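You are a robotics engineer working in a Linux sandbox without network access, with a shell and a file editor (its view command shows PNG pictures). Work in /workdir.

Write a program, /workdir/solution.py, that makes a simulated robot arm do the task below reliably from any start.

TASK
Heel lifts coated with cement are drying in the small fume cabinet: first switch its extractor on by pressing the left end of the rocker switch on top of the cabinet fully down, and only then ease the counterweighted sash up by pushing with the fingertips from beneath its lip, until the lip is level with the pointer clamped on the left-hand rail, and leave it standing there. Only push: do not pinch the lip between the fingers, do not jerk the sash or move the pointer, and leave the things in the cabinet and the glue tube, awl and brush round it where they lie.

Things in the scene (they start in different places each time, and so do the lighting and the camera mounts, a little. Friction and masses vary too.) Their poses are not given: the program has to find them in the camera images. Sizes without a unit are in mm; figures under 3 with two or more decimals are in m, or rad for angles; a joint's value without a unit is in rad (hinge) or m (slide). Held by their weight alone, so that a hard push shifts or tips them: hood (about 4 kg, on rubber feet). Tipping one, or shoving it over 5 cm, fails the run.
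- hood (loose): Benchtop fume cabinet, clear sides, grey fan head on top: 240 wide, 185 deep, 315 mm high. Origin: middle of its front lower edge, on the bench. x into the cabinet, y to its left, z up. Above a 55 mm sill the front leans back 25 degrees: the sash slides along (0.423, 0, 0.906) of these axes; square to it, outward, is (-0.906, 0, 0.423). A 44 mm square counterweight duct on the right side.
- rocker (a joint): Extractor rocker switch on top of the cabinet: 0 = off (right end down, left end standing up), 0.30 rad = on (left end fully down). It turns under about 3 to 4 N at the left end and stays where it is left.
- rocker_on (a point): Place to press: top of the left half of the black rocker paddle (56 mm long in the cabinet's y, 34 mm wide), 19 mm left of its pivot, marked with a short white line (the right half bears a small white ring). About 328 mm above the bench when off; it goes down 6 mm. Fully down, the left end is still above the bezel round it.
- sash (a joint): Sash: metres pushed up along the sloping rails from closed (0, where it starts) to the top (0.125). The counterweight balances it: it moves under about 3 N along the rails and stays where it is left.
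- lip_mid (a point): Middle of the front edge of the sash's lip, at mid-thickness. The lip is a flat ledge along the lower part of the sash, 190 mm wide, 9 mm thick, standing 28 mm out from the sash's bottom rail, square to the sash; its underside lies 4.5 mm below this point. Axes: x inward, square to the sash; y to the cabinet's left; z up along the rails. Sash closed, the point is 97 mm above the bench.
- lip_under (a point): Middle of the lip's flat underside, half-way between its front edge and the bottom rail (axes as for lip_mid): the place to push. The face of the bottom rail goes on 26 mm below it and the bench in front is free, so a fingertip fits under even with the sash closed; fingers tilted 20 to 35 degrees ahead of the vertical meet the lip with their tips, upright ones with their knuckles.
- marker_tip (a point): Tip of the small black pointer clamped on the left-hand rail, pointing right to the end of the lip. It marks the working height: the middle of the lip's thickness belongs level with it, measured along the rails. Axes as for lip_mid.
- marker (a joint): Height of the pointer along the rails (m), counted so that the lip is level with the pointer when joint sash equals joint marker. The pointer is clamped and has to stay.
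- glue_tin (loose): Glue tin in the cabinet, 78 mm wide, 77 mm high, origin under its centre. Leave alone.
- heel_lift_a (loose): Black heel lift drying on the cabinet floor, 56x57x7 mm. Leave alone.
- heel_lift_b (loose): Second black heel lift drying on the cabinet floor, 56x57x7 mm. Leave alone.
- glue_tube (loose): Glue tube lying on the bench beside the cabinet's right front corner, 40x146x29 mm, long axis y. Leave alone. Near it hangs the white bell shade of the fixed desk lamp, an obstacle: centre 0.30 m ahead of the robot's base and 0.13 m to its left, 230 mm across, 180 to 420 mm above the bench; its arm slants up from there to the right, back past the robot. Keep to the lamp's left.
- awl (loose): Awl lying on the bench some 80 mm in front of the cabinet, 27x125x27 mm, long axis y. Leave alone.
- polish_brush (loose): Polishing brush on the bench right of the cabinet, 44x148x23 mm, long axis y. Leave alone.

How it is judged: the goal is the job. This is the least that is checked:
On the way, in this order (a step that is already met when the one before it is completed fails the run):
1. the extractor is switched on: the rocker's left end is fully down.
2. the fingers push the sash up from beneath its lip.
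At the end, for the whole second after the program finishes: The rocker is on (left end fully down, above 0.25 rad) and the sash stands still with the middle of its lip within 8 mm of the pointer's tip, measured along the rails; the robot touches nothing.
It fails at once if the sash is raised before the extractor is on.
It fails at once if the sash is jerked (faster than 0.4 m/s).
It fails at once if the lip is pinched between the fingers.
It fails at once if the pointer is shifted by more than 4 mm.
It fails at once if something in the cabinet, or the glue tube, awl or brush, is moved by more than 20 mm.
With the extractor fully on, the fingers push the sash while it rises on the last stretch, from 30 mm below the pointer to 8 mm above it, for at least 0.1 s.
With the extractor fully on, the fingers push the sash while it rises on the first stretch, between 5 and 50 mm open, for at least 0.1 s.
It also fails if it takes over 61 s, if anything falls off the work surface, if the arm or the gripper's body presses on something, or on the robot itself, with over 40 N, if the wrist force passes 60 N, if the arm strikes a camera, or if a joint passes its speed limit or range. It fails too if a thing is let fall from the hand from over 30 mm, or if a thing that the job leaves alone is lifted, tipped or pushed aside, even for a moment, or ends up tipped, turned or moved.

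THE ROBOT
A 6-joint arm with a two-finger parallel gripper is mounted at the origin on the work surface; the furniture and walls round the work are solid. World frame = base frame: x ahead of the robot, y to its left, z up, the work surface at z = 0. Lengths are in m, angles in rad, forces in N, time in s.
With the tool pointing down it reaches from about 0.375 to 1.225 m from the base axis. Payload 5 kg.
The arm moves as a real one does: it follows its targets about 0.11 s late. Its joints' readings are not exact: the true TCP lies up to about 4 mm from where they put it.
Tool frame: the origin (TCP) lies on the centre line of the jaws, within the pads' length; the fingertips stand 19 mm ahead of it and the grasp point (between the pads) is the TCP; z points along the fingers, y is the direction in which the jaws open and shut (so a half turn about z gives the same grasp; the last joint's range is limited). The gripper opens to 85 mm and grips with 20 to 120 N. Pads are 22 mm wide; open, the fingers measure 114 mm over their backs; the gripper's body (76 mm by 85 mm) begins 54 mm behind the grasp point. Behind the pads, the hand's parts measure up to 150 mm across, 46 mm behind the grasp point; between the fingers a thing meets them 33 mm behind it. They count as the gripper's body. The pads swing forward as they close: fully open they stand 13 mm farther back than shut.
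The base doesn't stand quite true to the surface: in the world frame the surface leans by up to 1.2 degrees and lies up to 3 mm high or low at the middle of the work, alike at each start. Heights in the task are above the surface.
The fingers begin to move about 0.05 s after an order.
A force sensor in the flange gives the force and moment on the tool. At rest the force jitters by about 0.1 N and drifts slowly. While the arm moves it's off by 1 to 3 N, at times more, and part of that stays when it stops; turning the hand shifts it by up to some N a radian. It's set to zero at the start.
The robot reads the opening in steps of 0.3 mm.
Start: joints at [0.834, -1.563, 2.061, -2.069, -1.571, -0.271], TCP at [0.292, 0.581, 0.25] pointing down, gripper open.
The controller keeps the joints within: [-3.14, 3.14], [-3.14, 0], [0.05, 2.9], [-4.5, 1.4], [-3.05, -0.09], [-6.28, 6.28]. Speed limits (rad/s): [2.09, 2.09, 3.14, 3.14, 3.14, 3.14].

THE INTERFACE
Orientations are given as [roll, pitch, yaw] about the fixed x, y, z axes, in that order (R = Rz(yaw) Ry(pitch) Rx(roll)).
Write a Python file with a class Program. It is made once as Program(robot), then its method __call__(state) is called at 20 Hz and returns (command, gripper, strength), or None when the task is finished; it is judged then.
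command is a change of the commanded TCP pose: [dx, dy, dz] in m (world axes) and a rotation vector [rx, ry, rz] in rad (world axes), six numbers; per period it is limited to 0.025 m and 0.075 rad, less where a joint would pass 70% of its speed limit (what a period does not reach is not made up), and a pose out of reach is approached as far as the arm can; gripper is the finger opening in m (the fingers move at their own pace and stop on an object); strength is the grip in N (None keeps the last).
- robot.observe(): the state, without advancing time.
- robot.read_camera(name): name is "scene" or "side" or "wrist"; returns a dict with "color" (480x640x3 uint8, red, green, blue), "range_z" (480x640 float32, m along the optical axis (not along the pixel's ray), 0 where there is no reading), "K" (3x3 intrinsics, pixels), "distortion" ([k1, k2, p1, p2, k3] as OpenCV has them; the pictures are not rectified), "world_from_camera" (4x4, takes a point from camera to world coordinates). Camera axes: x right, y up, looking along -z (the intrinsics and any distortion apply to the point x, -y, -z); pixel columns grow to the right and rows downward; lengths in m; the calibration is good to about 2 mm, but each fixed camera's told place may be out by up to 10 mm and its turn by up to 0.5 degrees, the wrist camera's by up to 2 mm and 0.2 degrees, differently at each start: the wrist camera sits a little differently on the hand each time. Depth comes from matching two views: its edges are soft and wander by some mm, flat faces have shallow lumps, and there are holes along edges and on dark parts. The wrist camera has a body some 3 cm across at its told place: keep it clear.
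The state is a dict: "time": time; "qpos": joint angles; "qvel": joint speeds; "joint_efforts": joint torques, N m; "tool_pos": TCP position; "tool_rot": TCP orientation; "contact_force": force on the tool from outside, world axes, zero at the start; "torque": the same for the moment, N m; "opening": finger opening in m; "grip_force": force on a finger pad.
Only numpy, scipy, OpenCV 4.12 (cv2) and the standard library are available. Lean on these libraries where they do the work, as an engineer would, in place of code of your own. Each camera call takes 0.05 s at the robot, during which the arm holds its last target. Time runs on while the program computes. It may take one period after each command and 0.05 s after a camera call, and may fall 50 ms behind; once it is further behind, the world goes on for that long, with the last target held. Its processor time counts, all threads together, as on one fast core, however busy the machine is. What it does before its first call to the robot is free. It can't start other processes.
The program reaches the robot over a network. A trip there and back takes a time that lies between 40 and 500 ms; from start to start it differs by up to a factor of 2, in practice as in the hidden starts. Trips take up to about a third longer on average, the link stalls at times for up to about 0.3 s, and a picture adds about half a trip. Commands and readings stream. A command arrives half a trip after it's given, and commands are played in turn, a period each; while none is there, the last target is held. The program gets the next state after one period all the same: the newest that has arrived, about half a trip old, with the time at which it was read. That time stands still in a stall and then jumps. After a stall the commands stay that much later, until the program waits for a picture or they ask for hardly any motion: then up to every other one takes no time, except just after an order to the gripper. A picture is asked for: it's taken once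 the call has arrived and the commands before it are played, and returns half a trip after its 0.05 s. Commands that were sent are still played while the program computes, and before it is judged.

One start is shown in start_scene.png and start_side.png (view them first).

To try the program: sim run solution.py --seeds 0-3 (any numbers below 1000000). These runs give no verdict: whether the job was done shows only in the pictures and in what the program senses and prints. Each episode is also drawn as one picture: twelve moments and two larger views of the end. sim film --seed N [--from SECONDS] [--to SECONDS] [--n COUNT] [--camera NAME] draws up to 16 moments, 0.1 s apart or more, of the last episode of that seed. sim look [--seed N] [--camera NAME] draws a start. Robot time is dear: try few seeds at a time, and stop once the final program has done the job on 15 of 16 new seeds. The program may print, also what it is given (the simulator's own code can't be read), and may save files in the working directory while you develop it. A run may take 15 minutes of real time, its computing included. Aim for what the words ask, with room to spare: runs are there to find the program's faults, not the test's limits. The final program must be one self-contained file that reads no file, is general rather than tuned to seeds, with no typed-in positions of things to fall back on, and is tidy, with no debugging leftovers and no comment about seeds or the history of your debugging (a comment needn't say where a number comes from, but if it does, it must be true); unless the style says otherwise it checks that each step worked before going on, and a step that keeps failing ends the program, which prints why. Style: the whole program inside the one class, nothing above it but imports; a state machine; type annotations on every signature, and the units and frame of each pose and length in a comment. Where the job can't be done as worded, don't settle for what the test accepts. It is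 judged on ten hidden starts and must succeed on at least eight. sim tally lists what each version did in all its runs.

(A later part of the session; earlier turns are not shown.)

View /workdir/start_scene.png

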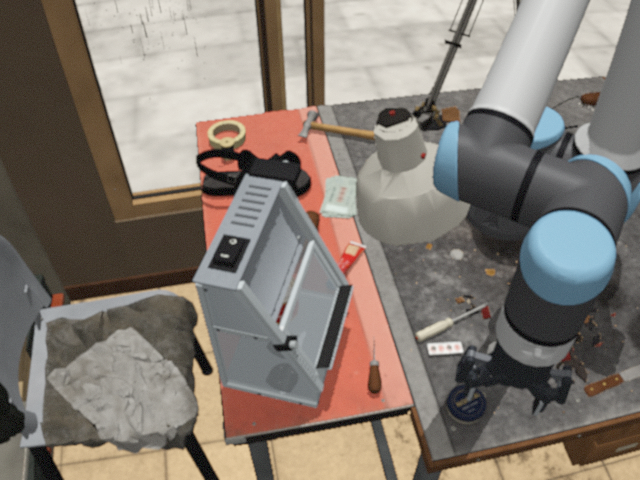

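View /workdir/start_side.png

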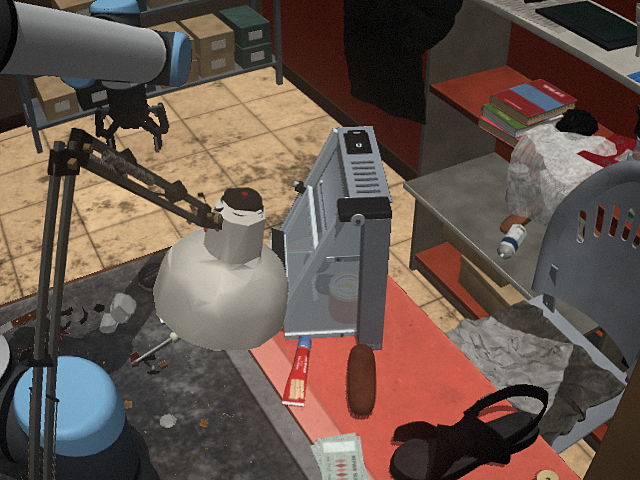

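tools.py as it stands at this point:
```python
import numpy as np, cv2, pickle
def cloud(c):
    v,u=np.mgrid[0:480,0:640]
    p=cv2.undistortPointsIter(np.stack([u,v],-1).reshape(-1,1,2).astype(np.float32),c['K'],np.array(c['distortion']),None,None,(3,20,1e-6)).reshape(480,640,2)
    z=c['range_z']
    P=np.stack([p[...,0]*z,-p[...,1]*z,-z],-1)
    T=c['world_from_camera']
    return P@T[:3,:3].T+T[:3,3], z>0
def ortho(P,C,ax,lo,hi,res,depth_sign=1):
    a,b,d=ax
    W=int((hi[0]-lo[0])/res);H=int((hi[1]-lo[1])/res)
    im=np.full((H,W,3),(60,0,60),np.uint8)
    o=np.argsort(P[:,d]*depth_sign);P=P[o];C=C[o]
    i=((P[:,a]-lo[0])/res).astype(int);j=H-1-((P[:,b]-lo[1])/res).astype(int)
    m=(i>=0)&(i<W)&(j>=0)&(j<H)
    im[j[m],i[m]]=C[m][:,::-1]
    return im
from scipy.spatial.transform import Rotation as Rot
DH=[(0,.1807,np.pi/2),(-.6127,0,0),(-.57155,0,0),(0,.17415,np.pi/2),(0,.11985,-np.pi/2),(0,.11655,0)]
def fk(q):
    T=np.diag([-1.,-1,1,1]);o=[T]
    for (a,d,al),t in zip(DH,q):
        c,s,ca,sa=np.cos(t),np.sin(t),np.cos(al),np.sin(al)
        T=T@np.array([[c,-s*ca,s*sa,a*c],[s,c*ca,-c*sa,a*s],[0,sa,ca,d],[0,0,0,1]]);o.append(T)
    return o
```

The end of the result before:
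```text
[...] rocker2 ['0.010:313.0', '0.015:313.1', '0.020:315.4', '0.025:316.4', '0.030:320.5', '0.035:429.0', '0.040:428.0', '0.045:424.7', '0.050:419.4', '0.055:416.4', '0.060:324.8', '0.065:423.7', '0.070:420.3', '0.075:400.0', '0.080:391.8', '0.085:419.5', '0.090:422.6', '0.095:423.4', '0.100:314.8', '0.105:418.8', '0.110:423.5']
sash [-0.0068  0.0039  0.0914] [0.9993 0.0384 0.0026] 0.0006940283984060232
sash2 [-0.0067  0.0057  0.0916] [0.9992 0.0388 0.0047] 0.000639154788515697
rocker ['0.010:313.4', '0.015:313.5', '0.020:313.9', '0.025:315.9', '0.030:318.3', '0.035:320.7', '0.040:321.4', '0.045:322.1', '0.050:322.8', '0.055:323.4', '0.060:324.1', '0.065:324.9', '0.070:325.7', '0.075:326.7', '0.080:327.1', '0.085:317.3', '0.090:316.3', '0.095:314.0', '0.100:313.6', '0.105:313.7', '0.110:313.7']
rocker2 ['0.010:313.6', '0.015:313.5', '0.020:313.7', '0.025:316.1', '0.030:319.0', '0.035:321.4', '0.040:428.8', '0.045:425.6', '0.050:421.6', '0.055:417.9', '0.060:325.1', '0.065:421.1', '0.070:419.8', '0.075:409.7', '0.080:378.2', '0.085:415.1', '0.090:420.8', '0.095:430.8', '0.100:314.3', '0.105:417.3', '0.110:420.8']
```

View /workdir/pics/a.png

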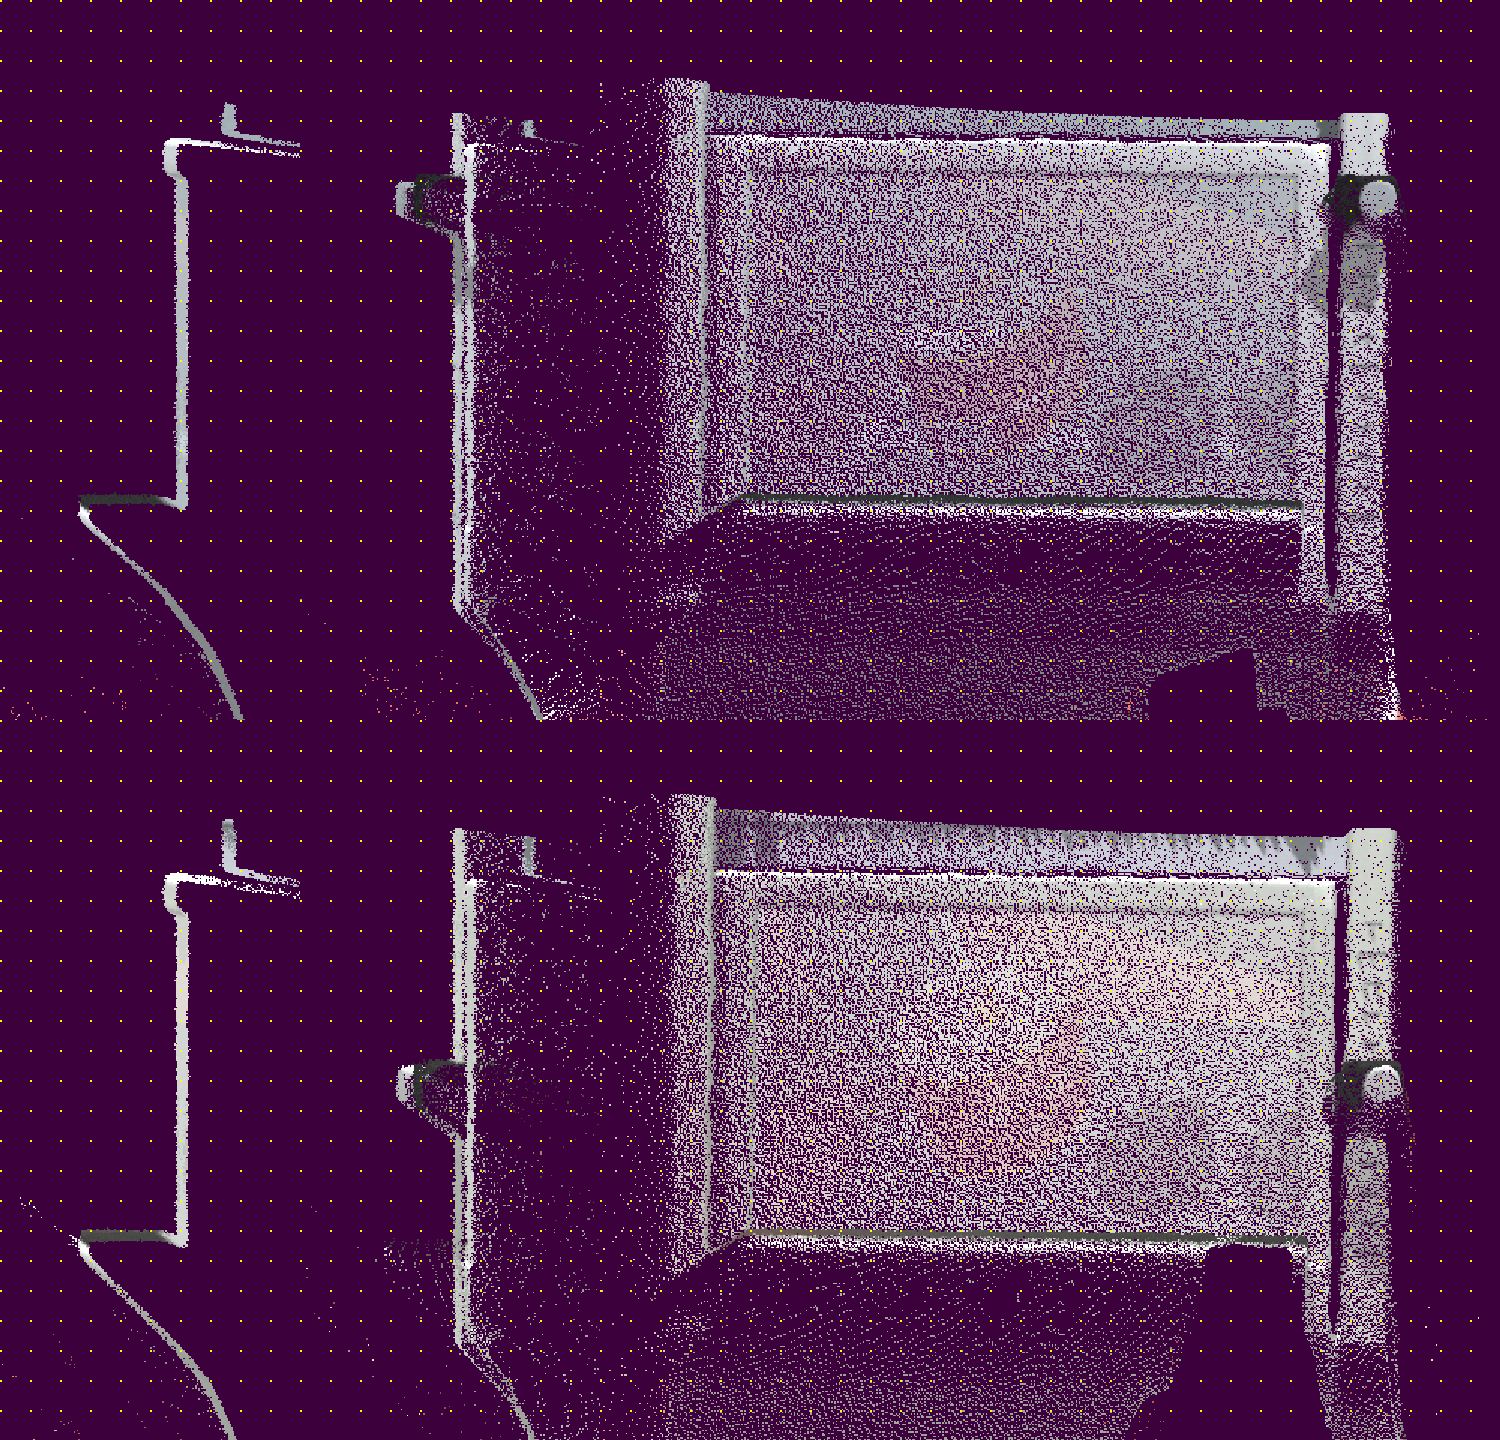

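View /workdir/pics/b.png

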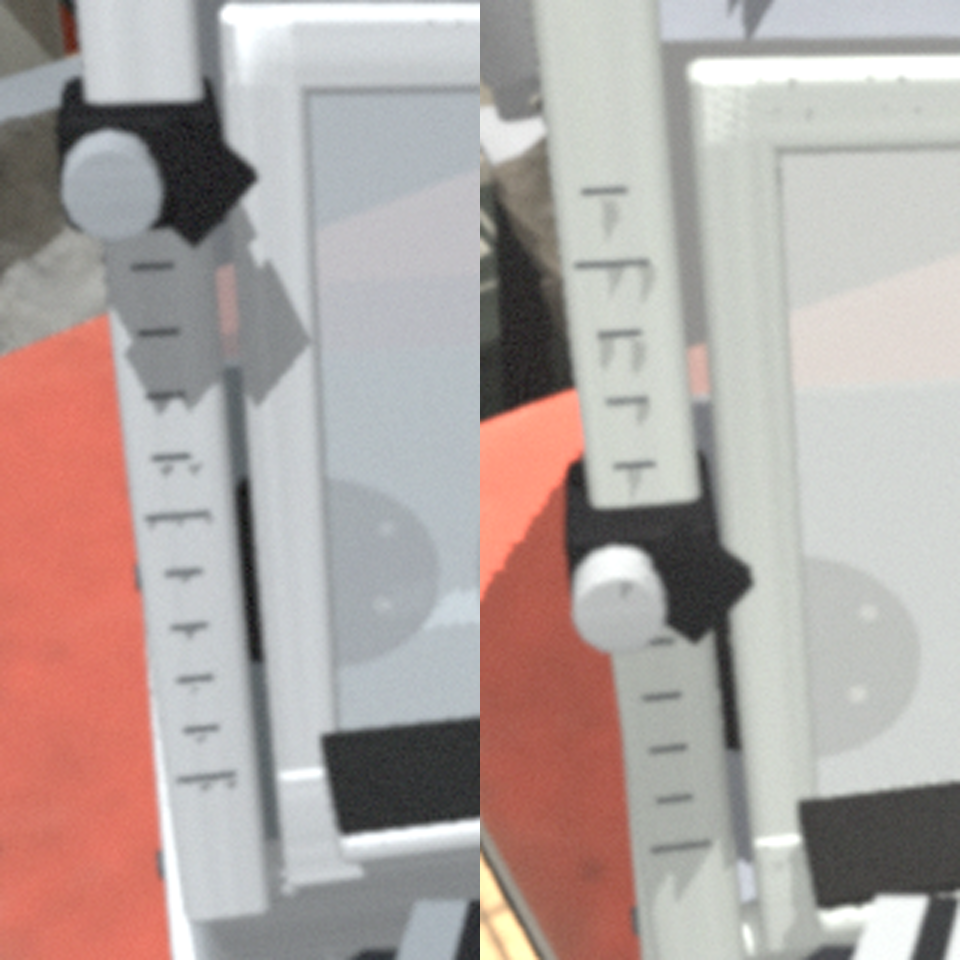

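```bash
cd /workdir; cat > v.py <<'E'
from tools import *
import glob
TC=np.array([[0,.9574,.2889,.0743],[1,0,0,.0175],[0,.2889,-.9574,-.1231],[0,0,0,1]])
rows=[]
for j,f in enumerate(sorted(glob.glob('data/ex_*'))):
    d=pickle.load(open(f,'rb'));c=dict(d['sash']);c['world_from_camera']=TC
    P,m=cloud(c);z=c['range_z'];m&=(z<.18)&(cv2.dilate(z,np.ones((3,3)))-cv2.erode(z,np.ones((3,3)))<.004)
    P=P[m];C=cv2.applyColorMap(np.clip(P[:,0]*255/.03,0,255).astype(np.uint8)[:,None],cv2.COLORMAP_TURBO)[:,0,::-1]
    r=.00025
    a=ortho(P,C,(1,2,0),(-.08,-.08),(.08,.03),r);b=ortho(P,c['color'][m]*2,(0,2,1),(-.02,-.08),(.05,.03),r)
    im=np.hstack([a,b]);im[::40,::4]=128;im[::4,::40]=128;rows.append(im)
cv2.imwrite('pics/a.png',np.vstack(rows))
E
python3 v.py
```

View /workdir/pics/a.png

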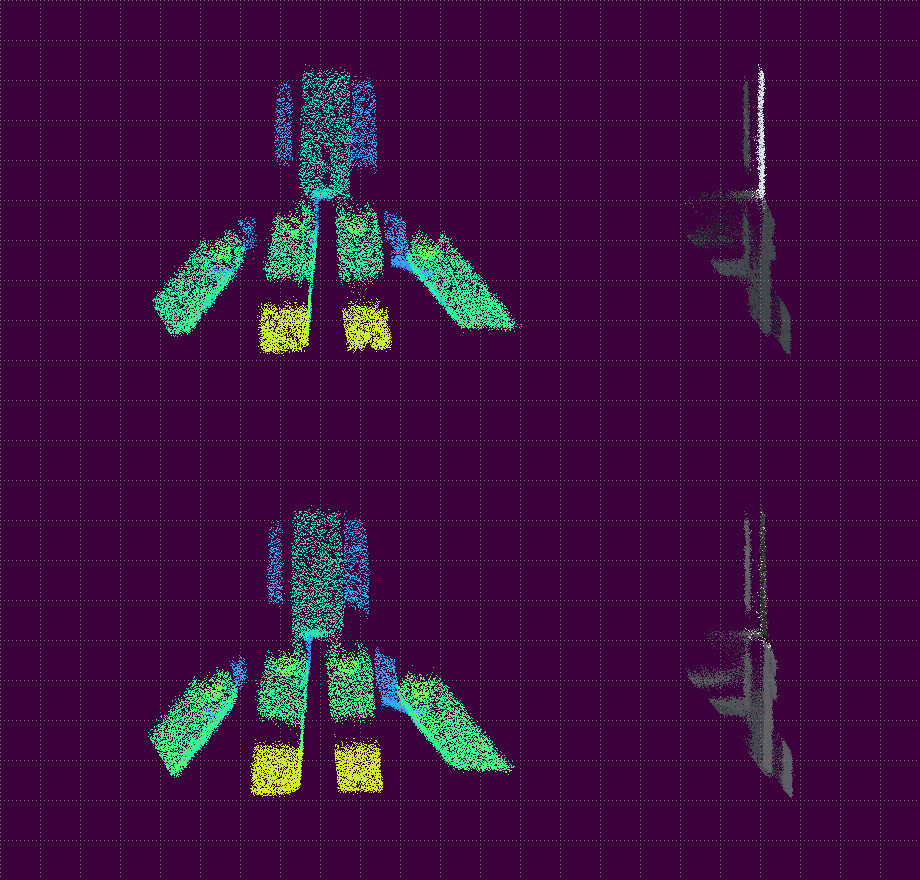

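```bash
cd /workdir; cat > solution.py <<'E'
from collections import Counter
from enum import Enum, auto
from typing import Any, Generator, Optional

import cv2
import numpy as np
from scipy import ndimage
from scipy.optimize import least_squares
from scipy.spatial.transform import Rotation


class Program:
    """Switches the fume cabinet's extractor on, then pushes its sash up to the pointer.

    Lengths are in m, angles in rad, forces in N and times in s. A pose is a 4x4 matrix
    that takes points of the named frame to the world (robot base) frame. The frames:
      cabinet: middle of its front lower edge; x into it, y to its left, z up.
      lip:     middle of the lip's front edge at mid-thickness; x inward, square to the
               sash, y to the cabinet's left, z up along the rails.
      tool:    the TCP; z along the fingers, x towards the wrist camera.

    Each state is a generator that yields one arm command per period and returns the next
    state. A state that raises StepFailed is run again, up to MAX_TRIES times in all.
    """

    class State(Enum):
        FIND_CABINET = auto()
        GO_TO_ROCKER = auto()
        INSPECT_ROCKER = auto()
        PRESS_ROCKER = auto()
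        GO_TO_SASH = auto()
        INSPECT_SASH = auto()
        PUSH_SASH = auto()
        DONE = auto()

    class StepFailed(Exception):
        """The step did not work, but may be tried again."""

    class Abort(Exception):
        """The job cannot go on."""

    Step = Generator[np.ndarray, None, State]
    Motion = Generator[np.ndarray, None, None]

    MAX_TRIES = 3
    PERIOD = 0.05  # s
    GRIP = 40.0  # N; the fingers stay shut throughout, so they cannot pinch anything

    # The cabinet (m).
    TOP_HEIGHT = 0.315  # top above the bench
    TOP_CENTRE = np.array([0.148, -0.028, 0.0])  # cabinet frame, under the top with its duct
    RAIL_LEAN = np.radians(25.0)  # rails back from the vertical
    CLOSED_LIP = np.array([-0.028, 0.0, 0.097])  # cabinet frame
    LIP_WIDTH = 0.190  # along lip y
    LIP_THICKNESS = 0.009  # along lip z
    PANE_X = 0.0335  # lip frame, face of the sash's pane
    POINTER_X = 0.014  # lip frame, mid-plane of the pointer's plate
    SASH_TRAVEL = 0.125  # along lip z
    MARK_SPACING = 0.038  # from the rocker's white line to its white ring
    PADDLE_TILT = 0.15  # rad; the rocker's left end stands this far up (off) or down (on)

    # Points of the shut fingers (m, tool frame).
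    FINGERTIP = np.array([0.0, 0.0, 0.019])
    FINGERTIP_EDGE = np.array([0.011, 0.0, 0.004])  # on the pads' upper side; bears the lip

    # Hand attitudes (rad): (fingers tilted towards the cabinet, wrist leaning to its left).
    # The lean while pushing keeps the arm's wrist clear of the lamp shade.
    UPRIGHT = (0.0, 0.0)
    PRESSING = (0.0, PADDLE_TILT)
    VIEWING = (np.radians(50.0), np.radians(10.0))
    PUSHING = (np.radians(35.0), np.radians(35.0))

    # TCP places (m).
    OVER_FRONT = np.array([-0.08, 0.10, 0.42])  # cabinet frame, on the way to and from the top
    ROCKER_VIEW = np.array([0.12, 0.07, 0.41])  # cabinet frame
    SASH_VIEW = np.array([-0.135, 0.10, 0.07])  # lip frame
    PUSH_Y = 0.025  # lip frame; a little left of the middle, away from the lamp
    DROP = 0.012  # the fingers go in and out this far beneath the lip, along lip z
    STAND_OFF = 0.045  # and come from this far in front of it, along lip x

    # Speeds (m/s, rad/s) and force limits (N, change since the move began).
    TRAVEL_SPEED = 0.30
    TURN_SPEED = 1.0
    NEAR_SPEED = 0.08
    PUSH_SPEED = 0.04
    PRESS_SPEED = 0.005
    TRAVEL_FORCE = 35.0
    NEAR_FORCE = 15.0
    PRESS_FORCE = 10.0

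    # Heights along the rails (m).
    FIRST_PUSH_SHORT = 0.002  # pushing from beneath can make up a shortfall, not an overshoot
    LEVEL_AIM = 0.003  # a lip further below the pointer than this is pushed again
    LEVEL_LIMIT = 0.006  # a lip further above the pointer than this is a failure

    def __init__(self, robot: Any) -> None:
        self.robot = robot
        self.reading: dict = {}  # the robot's newest state
        self.target = np.eye(4)  # commanded tool pose
        self.cabinet = np.eye(4)  # cabinet pose
        self.lip = np.eye(4)  # lip pose
        self.press_point = np.zeros(3)  # m, world: the rocker's white line
        self.gap = 0.0  # m, from the lip up to the pointer along the rails
        self.entries: Counter = Counter()  # how often each state has been entered
        self.machine = self._run()

    def __call__(self, state: dict) -> Optional[tuple[np.ndarray, float, float]]:
        self.reading = state
        command = next(self.machine, None)
        return None if command is None else (command, 0.0, self.GRIP)

    # ------------------------------------------------------------------ state machine

    def _run(self) -> Motion:
        """Runs the states in turn until the job is done or a step keeps failing."""
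        steps = {
            self.State.FIND_CABINET: self._find_cabinet,
            self.State.GO_TO_ROCKER: self._go_to_rocker,
            self.State.INSPECT_ROCKER: self._inspect_rocker,
            self.State.PRESS_ROCKER: self._press_rocker,
            self.State.GO_TO_SASH: self._go_to_sash,
            self.State.INSPECT_SASH: self._inspect_sash,
            self.State.PUSH_SASH: self._push_sash,
        }
        self.target = self._tool_pose()
        state, failures = self.State.FIND_CABINET, 0
        while state is not self.State.DONE:
            self.entries[state] += 1
            try:
                state = yield from steps[state]()
                failures = 0
            except (self.StepFailed, self.Abort) as error:
                failures += 1
                if isinstance(error, self.Abort) or failures == self.MAX_TRIES:
                    print(f"Stopped in {state.name}: {error}")
                    return
                print(f"Trying {state.name} again: {error}")
        print(f"Done: extractor on, lip {-self.gap * 1000:+.1f} mm from the pointer")

    def _find_cabinet(self) -> Step:
        """Places the cabinet roughly, from the fixed cameras."""
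        yield from self._settle()
        for camera in ("side", "scene"):
            cabinet = self._locate_cabinet(self.robot.read_camera(camera))
            if cabinet is not None:
                self.cabinet = cabinet
                self.lip = cabinet @ self._pose(self.CLOSED_LIP,
                                                Rotation.from_euler("y", self.RAIL_LEAN))
                return self.State.GO_TO_ROCKER
        raise self.StepFailed("neither fixed camera shows the cabinet's top")

    def _go_to_rocker(self) -> Step:
        yield from self._travel(self._hand(self.cabinet, self.OVER_FRONT, self.UPRIGHT))
        return self.State.INSPECT_ROCKER

    def _inspect_rocker(self) -> Step:
        """Finds the place to press, and tells from the paddle's tilt whether it is on."""
        yield from self._travel(self._hand(self.cabinet, self.ROCKER_VIEW, self.UPRIGHT))
        yield from self._settle()
        self.press_point, angle = self._measure_rocker(self.robot.read_camera("wrist"))
        if angle > 0.26:
            return self.State.GO_TO_SASH
        if self.entries[self.State.PRESS_ROCKER] >= self.MAX_TRIES:
            raise self.Abort(f"the rocker stays at {angle:.2f} rad, short of fully on")
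        return self.State.PRESS_ROCKER

    def _press_rocker(self) -> Step:
        """Presses the rocker's left end down until it meets its stop."""
        def above(height: float) -> np.ndarray:
            """Tool pose with the fingertips `height` (m) over the white line."""
            return self._hand(np.eye(4), self.press_point + [0.0, 0.0, height],
                              self.PRESSING, self.FINGERTIP)

        yield from self._travel(above(0.025))
        yield from self._move(above(0.004), self.NEAR_SPEED, self.NEAR_FORCE)
        yield from self._settle()
        yield from self._press_down(0.018)
        yield from self._move(above(0.025), self.NEAR_SPEED, np.inf)
        return self.State.INSPECT_ROCKER

    def _go_to_sash(self) -> Step:
        yield from self._travel(self._hand(self.cabinet, self.OVER_FRONT, self.UPRIGHT))
        return self.State.INSPECT_SASH

    def _inspect_sash(self) -> Step:
        """Measures the lip and the pointer in one picture and decides whether to push."""
        yield from self._travel(self._hand(self.lip, self.SASH_VIEW, self.VIEWING))
        yield from self._settle()
        picture = self.robot.read_camera("wrist")
        self.lip = self._measure_lip(picture)
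        self.gap = self._measure_pointer(picture)
        if self.gap < -self.LEVEL_LIMIT:
            raise self.Abort(f"the lip stands {-self.gap * 1000:.0f} mm above the pointer")
        if self.gap <= self.LEVEL_AIM:
            return self.State.DONE
        if self.entries[self.State.PUSH_SASH] >= self.MAX_TRIES:
            raise self.Abort(f"the lip stays {self.gap * 1000:.0f} mm below the pointer")
        return self.State.PUSH_SASH

    def _push_sash(self) -> Step:
        """Slips the fingertips beneath the lip, pushes it up the rails and withdraws."""
        def bearing(x: float, z: float) -> np.ndarray:
            """Tool pose that bears the lip when it is moved by x and z (m, lip frame)."""
            point = np.array([x, self.PUSH_Y, z - self.LIP_THICKNESS / 2])
            return self._hand(self.lip, point, self.PUSHING, self.FINGERTIP_EDGE)

        first = self.entries[self.State.PUSH_SASH] == 1
        rise = self.gap - (self.FIRST_PUSH_SHORT if first else 0.0)
        yield from self._travel(bearing(-self.STAND_OFF, -self.DROP))
        yield from self._move(bearing(0.0, -self.DROP), self.NEAR_SPEED, self.NEAR_FORCE)
        yield from self._settle()
        yield from self._move(bearing(0.0, rise), self.PUSH_SPEED, self.NEAR_FORCE)
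        yield from self._settle()
        yield from self._move(bearing(0.0, rise - self.DROP), self.NEAR_SPEED, self.NEAR_FORCE)
        yield from self._move(bearing(-self.STAND_OFF, rise - self.DROP),
                              self.NEAR_SPEED, self.NEAR_FORCE)
        self.lip = self.lip @ self._pose(np.array([0.0, 0.0, rise]))
        return self.State.INSPECT_SASH

    # ------------------------------------------------------------------ motion

    def _hand(self, frame: np.ndarray, place: np.ndarray, attitude: tuple[float, float],
              tool_point: np.ndarray = np.zeros(3)) -> np.ndarray:
        """Tool pose that puts `tool_point` (m, tool frame) at `place` (m, in `frame`)."""
        tilt, lean = attitude
        turn = (Rotation.from_matrix(self.cabinet[:3, :3])
                * Rotation.from_euler("YX", [-tilt, np.pi - lean]))
        return self._pose(self._to_world(frame, place) - turn.apply(tool_point), turn)

    def _travel(self, goal: np.ndarray) -> Motion:
        """Moves through free space to the tool pose `goal`."""
        yield from self._move(goal, self.TRAVEL_SPEED, self.TRAVEL_FORCE)

    def _move(self, goal: np.ndarray, speed: float, force_limit: float) -> Motion:
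        """Eases the tool straight to the pose `goal`, at up to `speed` (m/s).

        If the force changes by over `force_limit` (N), it goes back and the job ends.
        """
        change = self._change(self.target, goal)
        duration = np.pi / 2 * max(np.linalg.norm(change[:3]) / speed,
                                   np.linalg.norm(change[3:]) / self.TURN_SPEED)
        phases = np.linspace(0.0, np.pi, int(duration / self.PERIOD) + 4)
        start, start_force = self.target, self.reading["contact_force"]
        for share in np.diff(-np.cos(phases) / 2):
            force = np.linalg.norm(self.reading["contact_force"] - start_force)
            if force > force_limit:
                yield from self._move(start, speed, np.inf)
                raise self.Abort(f"the hand met an unexpected force of {force:.0f} N")
            yield self._command(share * change)

    def _press_down(self, reach: float) -> Motion:
        """Creeps down, by at most `reach` (m), until the force shows a firm stop."""
        floor = self.target[2, 3] - reach
        rest_force = self.reading["contact_force"][2]
        while (self.reading["contact_force"][2] - rest_force < self.PRESS_FORCE
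               and self.reading["tool_pos"][2] > floor):
            # Readings come late, so the command may lead them by only 1.5 mm.
            room = 0.0015 - (self.reading["tool_pos"][2] - self.target[2, 3])
            step = np.clip(room, 0.0, self.PRESS_SPEED * self.PERIOD)
            yield self._command(np.array([0.0, 0.0, -step, 0.0, 0.0, 0.0]))

    def _settle(self) -> Motion:
        """Waits until the arm is seen at rest at its commanded pose."""
        for _ in range(int(3.0 / self.PERIOD)):
            yield np.zeros(6)
            error = self._change(self._tool_pose(), self.target)
            if (np.linalg.norm(error[:3]) < 0.001 and np.linalg.norm(error[3:]) < 0.005
                    and np.abs(self.reading["qvel"]).max() < 0.005):
                return
        raise self.Abort("the arm does not come to rest at its commanded pose")

    def _command(self, change: np.ndarray) -> np.ndarray:
        """Books a change (m and rotation vector, world axes) to the commanded tool pose."""
        turn = Rotation.from_rotvec(change[3:]) * Rotation.from_matrix(self.target[:3, :3])
        self.target = self._pose(self.target[:3, 3] + change[:3], turn)
        return change

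    def _tool_pose(self) -> np.ndarray:
        """The tool pose as last read."""
        return self._pose(self.reading["tool_pos"],
                          Rotation.from_euler("xyz", self.reading["tool_rot"]))

    # ------------------------------------------------------------------ vision

    def _locate_cabinet(self, picture: dict) -> Optional[np.ndarray]:
        """Cabinet pose, from the long narrow patch that its top makes at its height."""
        points = self._cloud(picture, np.eye(4))
        level = np.abs(points[..., 2] - self.TOP_HEIGHT) < 0.02
        labels, _ = ndimage.label(level)
        for label in np.flatnonzero(np.bincount(labels[level]) > 1000):
            outline = points[labels == label][:, :2].astype(np.float32)
            centre, sides, degrees = cv2.minAreaRect(outline)
            if 0.26 < max(sides) < 0.35 and 0.06 < min(sides) < 0.12:
                yaw = np.radians(degrees - 90.0 if sides[0] > sides[1] else degrees)
                if np.dot(centre, [np.cos(yaw), np.sin(yaw)]) < 0:  # it faces the robot
                    yaw += np.pi
                turn = Rotation.from_euler("z", yaw)
                return self._pose(np.append(centre, 0.0) - turn.apply(self.TOP_CENTRE), turn)
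        return None

    def _measure_rocker(self, picture: dict) -> tuple[np.ndarray, float]:
        """The white line's place (m, world) and the rocker's angle (rad, 0 is off)."""
        points = self._cloud(picture, self.cabinet)
        x, y, z = np.moveaxis(points, -1, 0)
        near = ((np.abs(x - self.TOP_CENTRE[0]) < 0.05) & (y > -0.06)
                & (np.abs(z - self.TOP_HEIGHT) < 0.03))
        level = near & (np.abs(z - np.median(self._enough(z[near], "the top"))) < 0.003)
        top = self._fit(points[level][:, :2], z[level], "the top")
        height = z - top[0] * x - top[1] * y - top[2]

        raised = self._largest_blob(near & (height > 0.0055), "the rocker's paddle")
        hull = cv2.convexHull(cv2.findNonZero(raised.astype(np.uint8)))
        paddle = cv2.fillConvexPoly(np.zeros(raised.shape, np.uint8), hull, 1)
        face = raised & (cv2.erode(paddle, np.ones((17, 17), np.uint8)) > 0)
        plane = self._fit(points[face][:, :2], z[face], "the paddle's face")

        # The marks are thin, and much brighter than the paddle both in light and in shade.
        grey = self._grey(picture)
        ground = cv2.morphologyEx(grey, cv2.MORPH_OPEN, np.ones((15, 15), np.uint8))
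        bright = (grey > 2.0 * ground + 10.0) & (paddle > 0)
        _, _, stats, centres = cv2.connectedComponentsWithStats(bright.astype(np.uint8))
        largest = 1 + np.argsort(stats[1:, cv2.CC_STAT_AREA])[-2:]
        if len(largest) < 2:
            raise self.StepFailed("the rocker's marks are not seen")
        marks = self._on_plane(picture, centres[largest], self.cabinet,
                               np.array([-plane[0], -plane[1], 1.0]), plane[2])
        ring, line = marks[np.argsort(marks[:, 1])]
        if np.linalg.norm(line - ring - [0.0, self.MARK_SPACING, 0.0]) > 0.009:
            raise self.StepFailed("the marks seen do not lie as the rocker's do")
        angle = self.PADDLE_TILT - np.arctan(plane[1] - top[1])
        return self._to_world(self.cabinet, line), float(angle)

    def _measure_lip(self, picture: dict) -> np.ndarray:
        """Lip pose, refined from the expected one by the sash's pane and the lip's top."""
        points = self._cloud(picture, self.lip).reshape(-1, 3)
        x, y, z = points.T
        pane = (np.abs(x - self.PANE_X) < 0.03) & (np.abs(y) < 0.06) & (z > 0.035) & (z < 0.085)
        by_y, by_z, pane_x = self._fit(points[pane][:, 1:], x[pane], "the sash's pane")
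        turn, _ = Rotation.align_vectors([[1.0, -by_y, -by_z]], [[1.0, 0.0, 0.0]])
        squared = self._pose(np.array([pane_x - self.PANE_X, 0.0, 0.0]), turn)

        # The lip's top is the one level at which points crowd in front of the pane.
        x, y, z = self._from_world(squared, points).T
        ledge = (x > 0.004) & (x < 0.022) & (z > -self.SASH_TRAVEL) & (z < 0.04)
        middle = ledge & (np.abs(y) < 0.07)
        counts, edges = np.histogram(z[middle], np.arange(-self.SASH_TRAVEL, 0.04, 0.001))
        level = edges[np.argmax(ndimage.uniform_filter1d(counts, 3))]
        middle &= np.abs(z - level) < 0.004
        slope, top_z = self._fit(y[middle, None], z[middle], "the lip")
        ledge &= (np.abs(z - slope * y - top_z) < 0.002) & (np.abs(y) < 0.13)
        right, left = np.percentile(y[ledge], [0.5, 99.5])
        if abs(left - right - self.LIP_WIDTH) > 0.03:
            raise self.StepFailed(f"the ledge seen is {(left - right) * 1000:.0f} mm wide")
        mid_y = left - self.LIP_WIDTH / 2
        mid = np.array([0.0, mid_y, top_z + slope * mid_y - self.LIP_THICKNESS / 2])
        return self.lip @ squared @ self._pose(mid, Rotation.from_euler("x", np.arctan(slope)))

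    def _measure_pointer(self, picture: dict) -> float:
        """Height of the pointer's tip (m, lip frame z)."""
        x, y, z = np.moveaxis(self._cloud(picture, self.lip), -1, 0)
        end = self.LIP_WIDTH / 2
        proud = ((x > 0.0) & (x < self.POINTER_X + 0.003) & (y > end + 0.008) & (y < end + 0.04)
                 & (z > -0.03) & (z < self.SASH_TRAVEL + 0.02))
        clamp_z = np.median(z[self._largest_blob(proud, "the pointer's clamp")])

        # Depth is blurred at the tip, so it is taken from the black outline in the picture.
        grey = self._grey(picture)
        rows, columns = np.indices(grey.shape)
        pixels = np.column_stack([columns.ravel(), rows.ravel()])
        flat = self._on_plane(picture, pixels, self.lip, np.array([1.0, 0.0, 0.0]), self.POINTER_X)
        _, y, z = np.moveaxis(flat.reshape(*grey.shape, 3), -1, 0)
        window = (y > end + 0.002) & (y < end + 0.02) & (np.abs(z - clamp_z) < 0.014)
        black, light = np.percentile(self._enough(grey[window], "the pointer"), [10, 90])
        plate = self._largest_blob(window & (grey < np.sqrt(black * light)), "the pointer")
        tip_z = z[plate & (y < y[plate].min() + 0.0015)].mean()
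        if abs(tip_z - clamp_z) > 0.005:
            raise self.StepFailed("the pointer's tip is not seen level with its clamp")
        return float(tip_z)

    def _cloud(self, picture: dict, frame: np.ndarray) -> np.ndarray:
        """Each pixel's point (m, in `frame`), NaN where there is no depth."""
        depth = np.where(picture["range_z"] > 0, picture["range_z"], np.nan)
        rows, columns = np.indices(depth.shape)
        eye, rays = self._rays(picture, np.column_stack([columns.ravel(), rows.ravel()]), frame)
        return eye + rays.reshape(*depth.shape, 3) * depth[..., None]

    def _on_plane(self, picture: dict, pixels: np.ndarray, frame: np.ndarray,
                  normal: np.ndarray, offset: float) -> np.ndarray:
        """Where the pixels' rays meet the plane normal . p = offset (m, in `frame`)."""
        eye, rays = self._rays(picture, pixels, frame)
        return eye + rays * ((offset - eye @ normal) / (rays @ normal))[:, None]

    @staticmethod
    def _rays(picture: dict, pixels: np.ndarray,
              frame: np.ndarray) -> tuple[np.ndarray, np.ndarray]:
        """The camera's place and the pixels' rays of unit depth (m, in `frame`)."""
        camera = np.linalg.inv(frame) @ picture["world_from_camera"]
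        u, v = cv2.undistortPoints(pixels.astype(np.float64)[:, None], picture["K"],
                                   np.asarray(picture["distortion"]))[:, 0].T
        return camera[:3, 3], np.column_stack([u, -v, -np.ones_like(u)]) @ camera[:3, :3].T

    @staticmethod
    def _grey(picture: dict) -> np.ndarray:
        """The picture's brightness, lightly smoothed."""
        grey = cv2.cvtColor(picture["color"], cv2.COLOR_RGB2GRAY).astype(np.float32)
        return cv2.GaussianBlur(grey, (3, 3), 0)

    def _fit(self, inputs: np.ndarray, values: np.ndarray, what: str) -> np.ndarray:
        """Robust linear fit of `values` to `inputs` (both m): the slopes, then the offset."""
        stride = 1 + len(self._enough(values, what)) // 3000
        design = np.column_stack([inputs, np.ones(len(values))])[::stride]
        values = values[::stride]
        guess = np.linalg.lstsq(design, values, rcond=None)[0]
        fit = least_squares(lambda p: design @ p - values, guess, loss="cauchy", f_scale=0.001)
        if np.median(np.abs(fit.fun)) > 0.002:
            raise self.StepFailed(f"{what} does not look flat")
        return fit.x

    def _largest_blob(self, mask: np.ndarray, what: str) -> np.ndarray:
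        """The largest connected part of a pixel mask."""
        labels, _ = ndimage.label(mask)
        return labels == np.argmax(np.bincount(self._enough(labels[mask], what)))

    def _enough(self, samples: np.ndarray, what: str) -> np.ndarray:
        """Passes the samples on, or fails the step if they are too few to measure from."""
        if len(samples) < 60:
            raise self.StepFailed(f"{what} is not seen")
        return samples

    # ------------------------------------------------------------------ geometry

    @staticmethod
    def _pose(place: np.ndarray, turn: Rotation = Rotation.identity()) -> np.ndarray:
        """4x4 matrix from a place (m) and a rotation."""
        pose = np.eye(4)
        pose[:3, :3], pose[:3, 3] = turn.as_matrix(), place
        return pose

    @staticmethod
    def _change(start: np.ndarray, goal: np.ndarray) -> np.ndarray:
        """Shift (m) and rotation vector (rad), world axes, from one pose to another."""
        turn = Rotation.from_matrix(goal[:3, :3] @ start[:3, :3].T)
        return np.concatenate([goal[:3, 3] - start[:3, 3], turn.as_rotvec()])

    @staticmethod
    def _to_world(frame: np.ndarray, points: np.ndarray) -> np.ndarray:
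        """Takes points (m) out of `frame`."""
        return points @ frame[:3, :3].T + frame[:3, 3]

    @staticmethod
    def _from_world(frame: np.ndarray, points: np.ndarray) -> np.ndarray:
        """Takes points (m) into `frame`."""
        return (points - frame[:3, 3]) @ frame[:3, :3]
E
cat > off.py <<'E'
from tools import *
import glob,time
from solution import Program
np.set_printoptions(precision=4,suppress=True)
for f in sorted(glob.glob('data/start*')):
    d=pickle.load(open(f,'rb'));p=Program(None)
    for n in('side','scene'):
        c=p._locate_cabinet(d[n]);print(n,None if c is None else (c[:2,3],np.degrees(np.arctan2(c[1,0],c[0,0])).round(1)),end=' ')
    print()
for f in sorted(glob.glob('data/ex_*')):
    d=pickle.load(open(f,'rb'));p=Program(None)
    p.cabinet=p._locate_cabinet(d['side'])
    for n in('rocker','rocker2'):
        t=time.time();r=p._measure_rocker(d[n]);print(r,p._from_world(p.cabinet,r[0]),time.time()-t)
    for n in('sash','sash2'):
        p.lip=p.cabinet@p._pose(p.CLOSED_LIP,Rot.from_euler('y',p.RAIL_LEAN))
        t=time.time();p.lip=p._measure_lip(d[n]);print(p._from_world(p.cabinet,p.lip[:3,3]),Rot.from_matrix(p.lip[:3,:3]).as_euler('xyz',degrees=True),p._measure_pointer(d[n]),time.time()-t)
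E
python3 off.py
```

```text
side (array([0.4496, 0.3043]), np.float64(-28.4)) scene (array([0.4396, 0.2916]), np.float64(-27.1)) 
side (array([0.4777, 0.3193]), np.float64(-24.4)) scene (array([0.477 , 0.3198]), np.float64(-24.2)) 
side (array([0.4595, 0.3077]), np.float64(-35.8)) scene (array([0.4537, 0.2968]), np.float64(-33.5)) 
side (array([0.4953, 0.322 ]), np.float64(-29.0)) scene (array([0.484 , 0.3159]), np.float64(-28.2)) 
side (array([0.4791, 0.3209]), np.float64(-33.6)) scene (array([ 1.0832, -0.4362]), np.float64(-73.3)) 
side (array([0.4944, 0.3027]), np.float64(-39.8)) scene (array([ 1.0645, -0.4336]), np.float64(-72.6)) 
(array([0.6168, 0.2942, 0.3264]), 0.0010042714604239222) [0.1519 0.0707 0.3264] 0.0866250991821289
(array([0.6171, 0.2941, 0.3264]), 0.002334813094849897) [0.1521 0.0707 0.3264] 0.08429527282714844
[-0.0124 -0.0128  0.0927] [  0.1236  24.5706 -26.3461] 0.10570114719000752 0.18382525444030762
[-0.0127 -0.0126  0.093 ] [  0.3155  24.8879 -26.2427] 0.10535506685273983 0.1849050521850586
(array([0.634 , 0.3293, 0.3268]), 0.005021856433375299) [0.1382 0.0736 0.3268] 0.06928324699401855
(array([0.6344, 0.3292, 0.3268]), 0.004781036013809609) [0.1385 0.0738 0.3268] 0.0754551887512207
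[-0.0258 -0.011   0.0934] [  0.0352  24.8968 -21.9865] 0.05564010832708705 0.17097210884094238
[-0.0253 -0.0114  0.0931] [  0.1116  24.4856 -21.9558] 0.05573387077382978 0.1810894012451172
```

```bash
cd /workdir; python3 - <<'E'
s=open('solution.py').read()
s=s.replace("""            outline = points[labels == label][:, :2].astype(np.float32)
            centre, sides, degrees = cv2.minAreaRect(outline)
            if 0.26 < max(sides) < 0.35 and 0.06 < min(sides) < 0.12:
""","""            patch = points[labels == label]
            centre, sides, degrees = cv2.minAreaRect(patch[:, :2].astype(np.float32))
            flat = np.median(np.abs(patch[:, 2] - np.median(patch[:, 2]))) < 0.005
            if flat and 0.26 < max(sides) < 0.35 and 0.06 < min(sides) < 0.12:
""")
s=s.replace("[0.148, -0.028, 0.0]","[0.148, -0.02, 0.0]").replace("[-0.028, 0.0, 0.097]","[-0.02, 0.0, 0.097]").replace("[-0.135, 0.10, 0.07]","[-0.17, 0.10, 0.075]")
s=s.replace("""        self.gap = self._measure_pointer(picture)
""","""        self.cabinet[:3, :3] = self.lip[:3, :3] @ self.RAILS.inv().as_matrix()
        self.gap = self._measure_pointer(picture)
""")
s=s.replace("""self._pose(self.CLOSED_LIP,
                                                Rotation.from_euler("y", self.RAIL_LEAN))""","self._pose(self.CLOSED_LIP, self.RAILS)")
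s=s.replace("""    RAIL_LEAN = np.radians(25.0)  # rails back from the vertical
""","""    RAILS = Rotation.from_euler("y", 25.0, degrees=True)  # lip axes in the cabinet frame
""")
open('solution.py','w').write(s)
E
sed -i "s/Rot.from_euler('y',p.RAIL_LEAN)/p.RAILS/" off.py; python3 off.py
cat > wrap.txt <<'E'

import pickle
_Base=Program
class _Rob:
    def __init__(s,r,log): s.r=r;s.log=log
    def read_camera(s,n):
        c=s.r.read_camera(n);s.log['pics'].append((n,c,s.p.lip.copy(),s.p.cabinet.copy()));return c
class Program(_Base):
    def __init__(s,robot):
        s.log={'pics':[],'t':[]};r=_Rob(robot,s.log);r.p=s;super().__init__(r)
    def _measure_rocker(s,p):
        r=super()._measure_rocker(p);print(f"t={s.reading['time']:.1f} rocker",r[0].round(4),round(r[1],3));return r
    def _measure_pointer(s,p):
        r=super()._measure_pointer(p);print(f"t={s.reading['time']:.1f} lip",s.lip[:3,3].round(4),Rotation.from_matrix(s.lip[:3,:3]).as_euler('xyz',degrees=True).round(1),'gap',round(r*1e3,1));return r
    def __call__(s,st):
        c=super().__call__(st);s.log['t'].append((st,s.target.copy(),sum(s.entries.values())))
        if c is None:
            o=s.cabinet[:2,3]*1e3;f=f'data/run_{o[0]:.0f}_{o[1]:.0f}.pkl';print(f);pickle.dump(s.log,open(f,'wb'))
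        return c
E
cat solution.py wrap.txt > dev.py; sim run dev.py --seeds 0
```

```text
side (array([0.4458, 0.2972]), np.float64(-28.4)) scene (array([0.436 , 0.2845]), np.float64(-27.1)) 
side (array([0.4744, 0.312 ]), np.float64(-24.4)) scene (array([0.4737, 0.3125]), np.float64(-24.2)) 
side (array([0.4548, 0.3012]), np.float64(-35.8)) scene (array([0.4493, 0.2901]), np.float64(-33.5)) 
side (array([0.4914, 0.315 ]), np.float64(-29.0)) scene (array([0.4802, 0.3089]), np.float64(-28.2)) 
side (array([0.4747, 0.3143]), np.float64(-33.6)) scene (array([0.48  , 0.2893]), np.float64(-32.1)) 
side (array([0.4893, 0.2966]), np.float64(-39.8)) scene (array([0.4795, 0.2754]), np.float64(-36.2)) 
(array([0.6168, 0.2942, 0.3264]), 0.0014753171025584932) [0.1519 0.0787 0.3264] 0.0749979019165039
(array([0.6171, 0.2941, 0.3264]), 0.0018675498883065633) [0.1521 0.0787 0.3264] 0.07796764373779297
[-0.0124 -0.0048  0.0928] [  0.0592  24.5956 -26.337 ] 0.10585774857051537 0.17304658889770508
[-0.0127 -0.0047  0.0929] [  0.4312  24.8073 -26.2364] 0.10520917655690885 0.16794419288635254
(array([0.634 , 0.3293, 0.3268]), 0.002605878746057) [0.1382 0.0816 0.3268] 0.06542658805847168
(array([0.6344, 0.3293, 0.3268]), 0.004898785100651032) [0.1385 0.0818 0.3268] 0.07107830047607422
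[-0.0259 -0.003   0.0934] [ -0.0336  24.9231 -21.9939] 0.05575623446210827 0.15964031219482422
[-0.0252 -0.0036  0.093 ] [  0.2184  24.4451 -21.9254] 0.05557959680305054 0.15757536888122559
seed 0: ran (27.09 s, 0.24 s of it while the program computed)
  peaks (forces smoothed over 0.04 s; joint_speed as a share of its limit): {'wrist_N': 13.03, 'joint_speed': 0.3}
  printed:
    t=4.4 rocker [0.6172 0.2942 0.3263] 0.003
    t=10.0 rocker [0.6179 0.2961 0.3209] 0.303
    t=13.3 lip [0.4326 0.2995 0.0929] [  0.2  24.8 -26.3] gap 105.4
    Trying INSPECT_SASH again: the pointer's clamp is not seen
    Trying INSPECT_SASH again: the pointer's clamp is not seen
    Stopped in INSPECT_SASH: the pointer's clamp is not seen
    data/run_449_301.pkl
seed 0 drawn, picture: /workdir/pics/film_9_0.png
1 run
```

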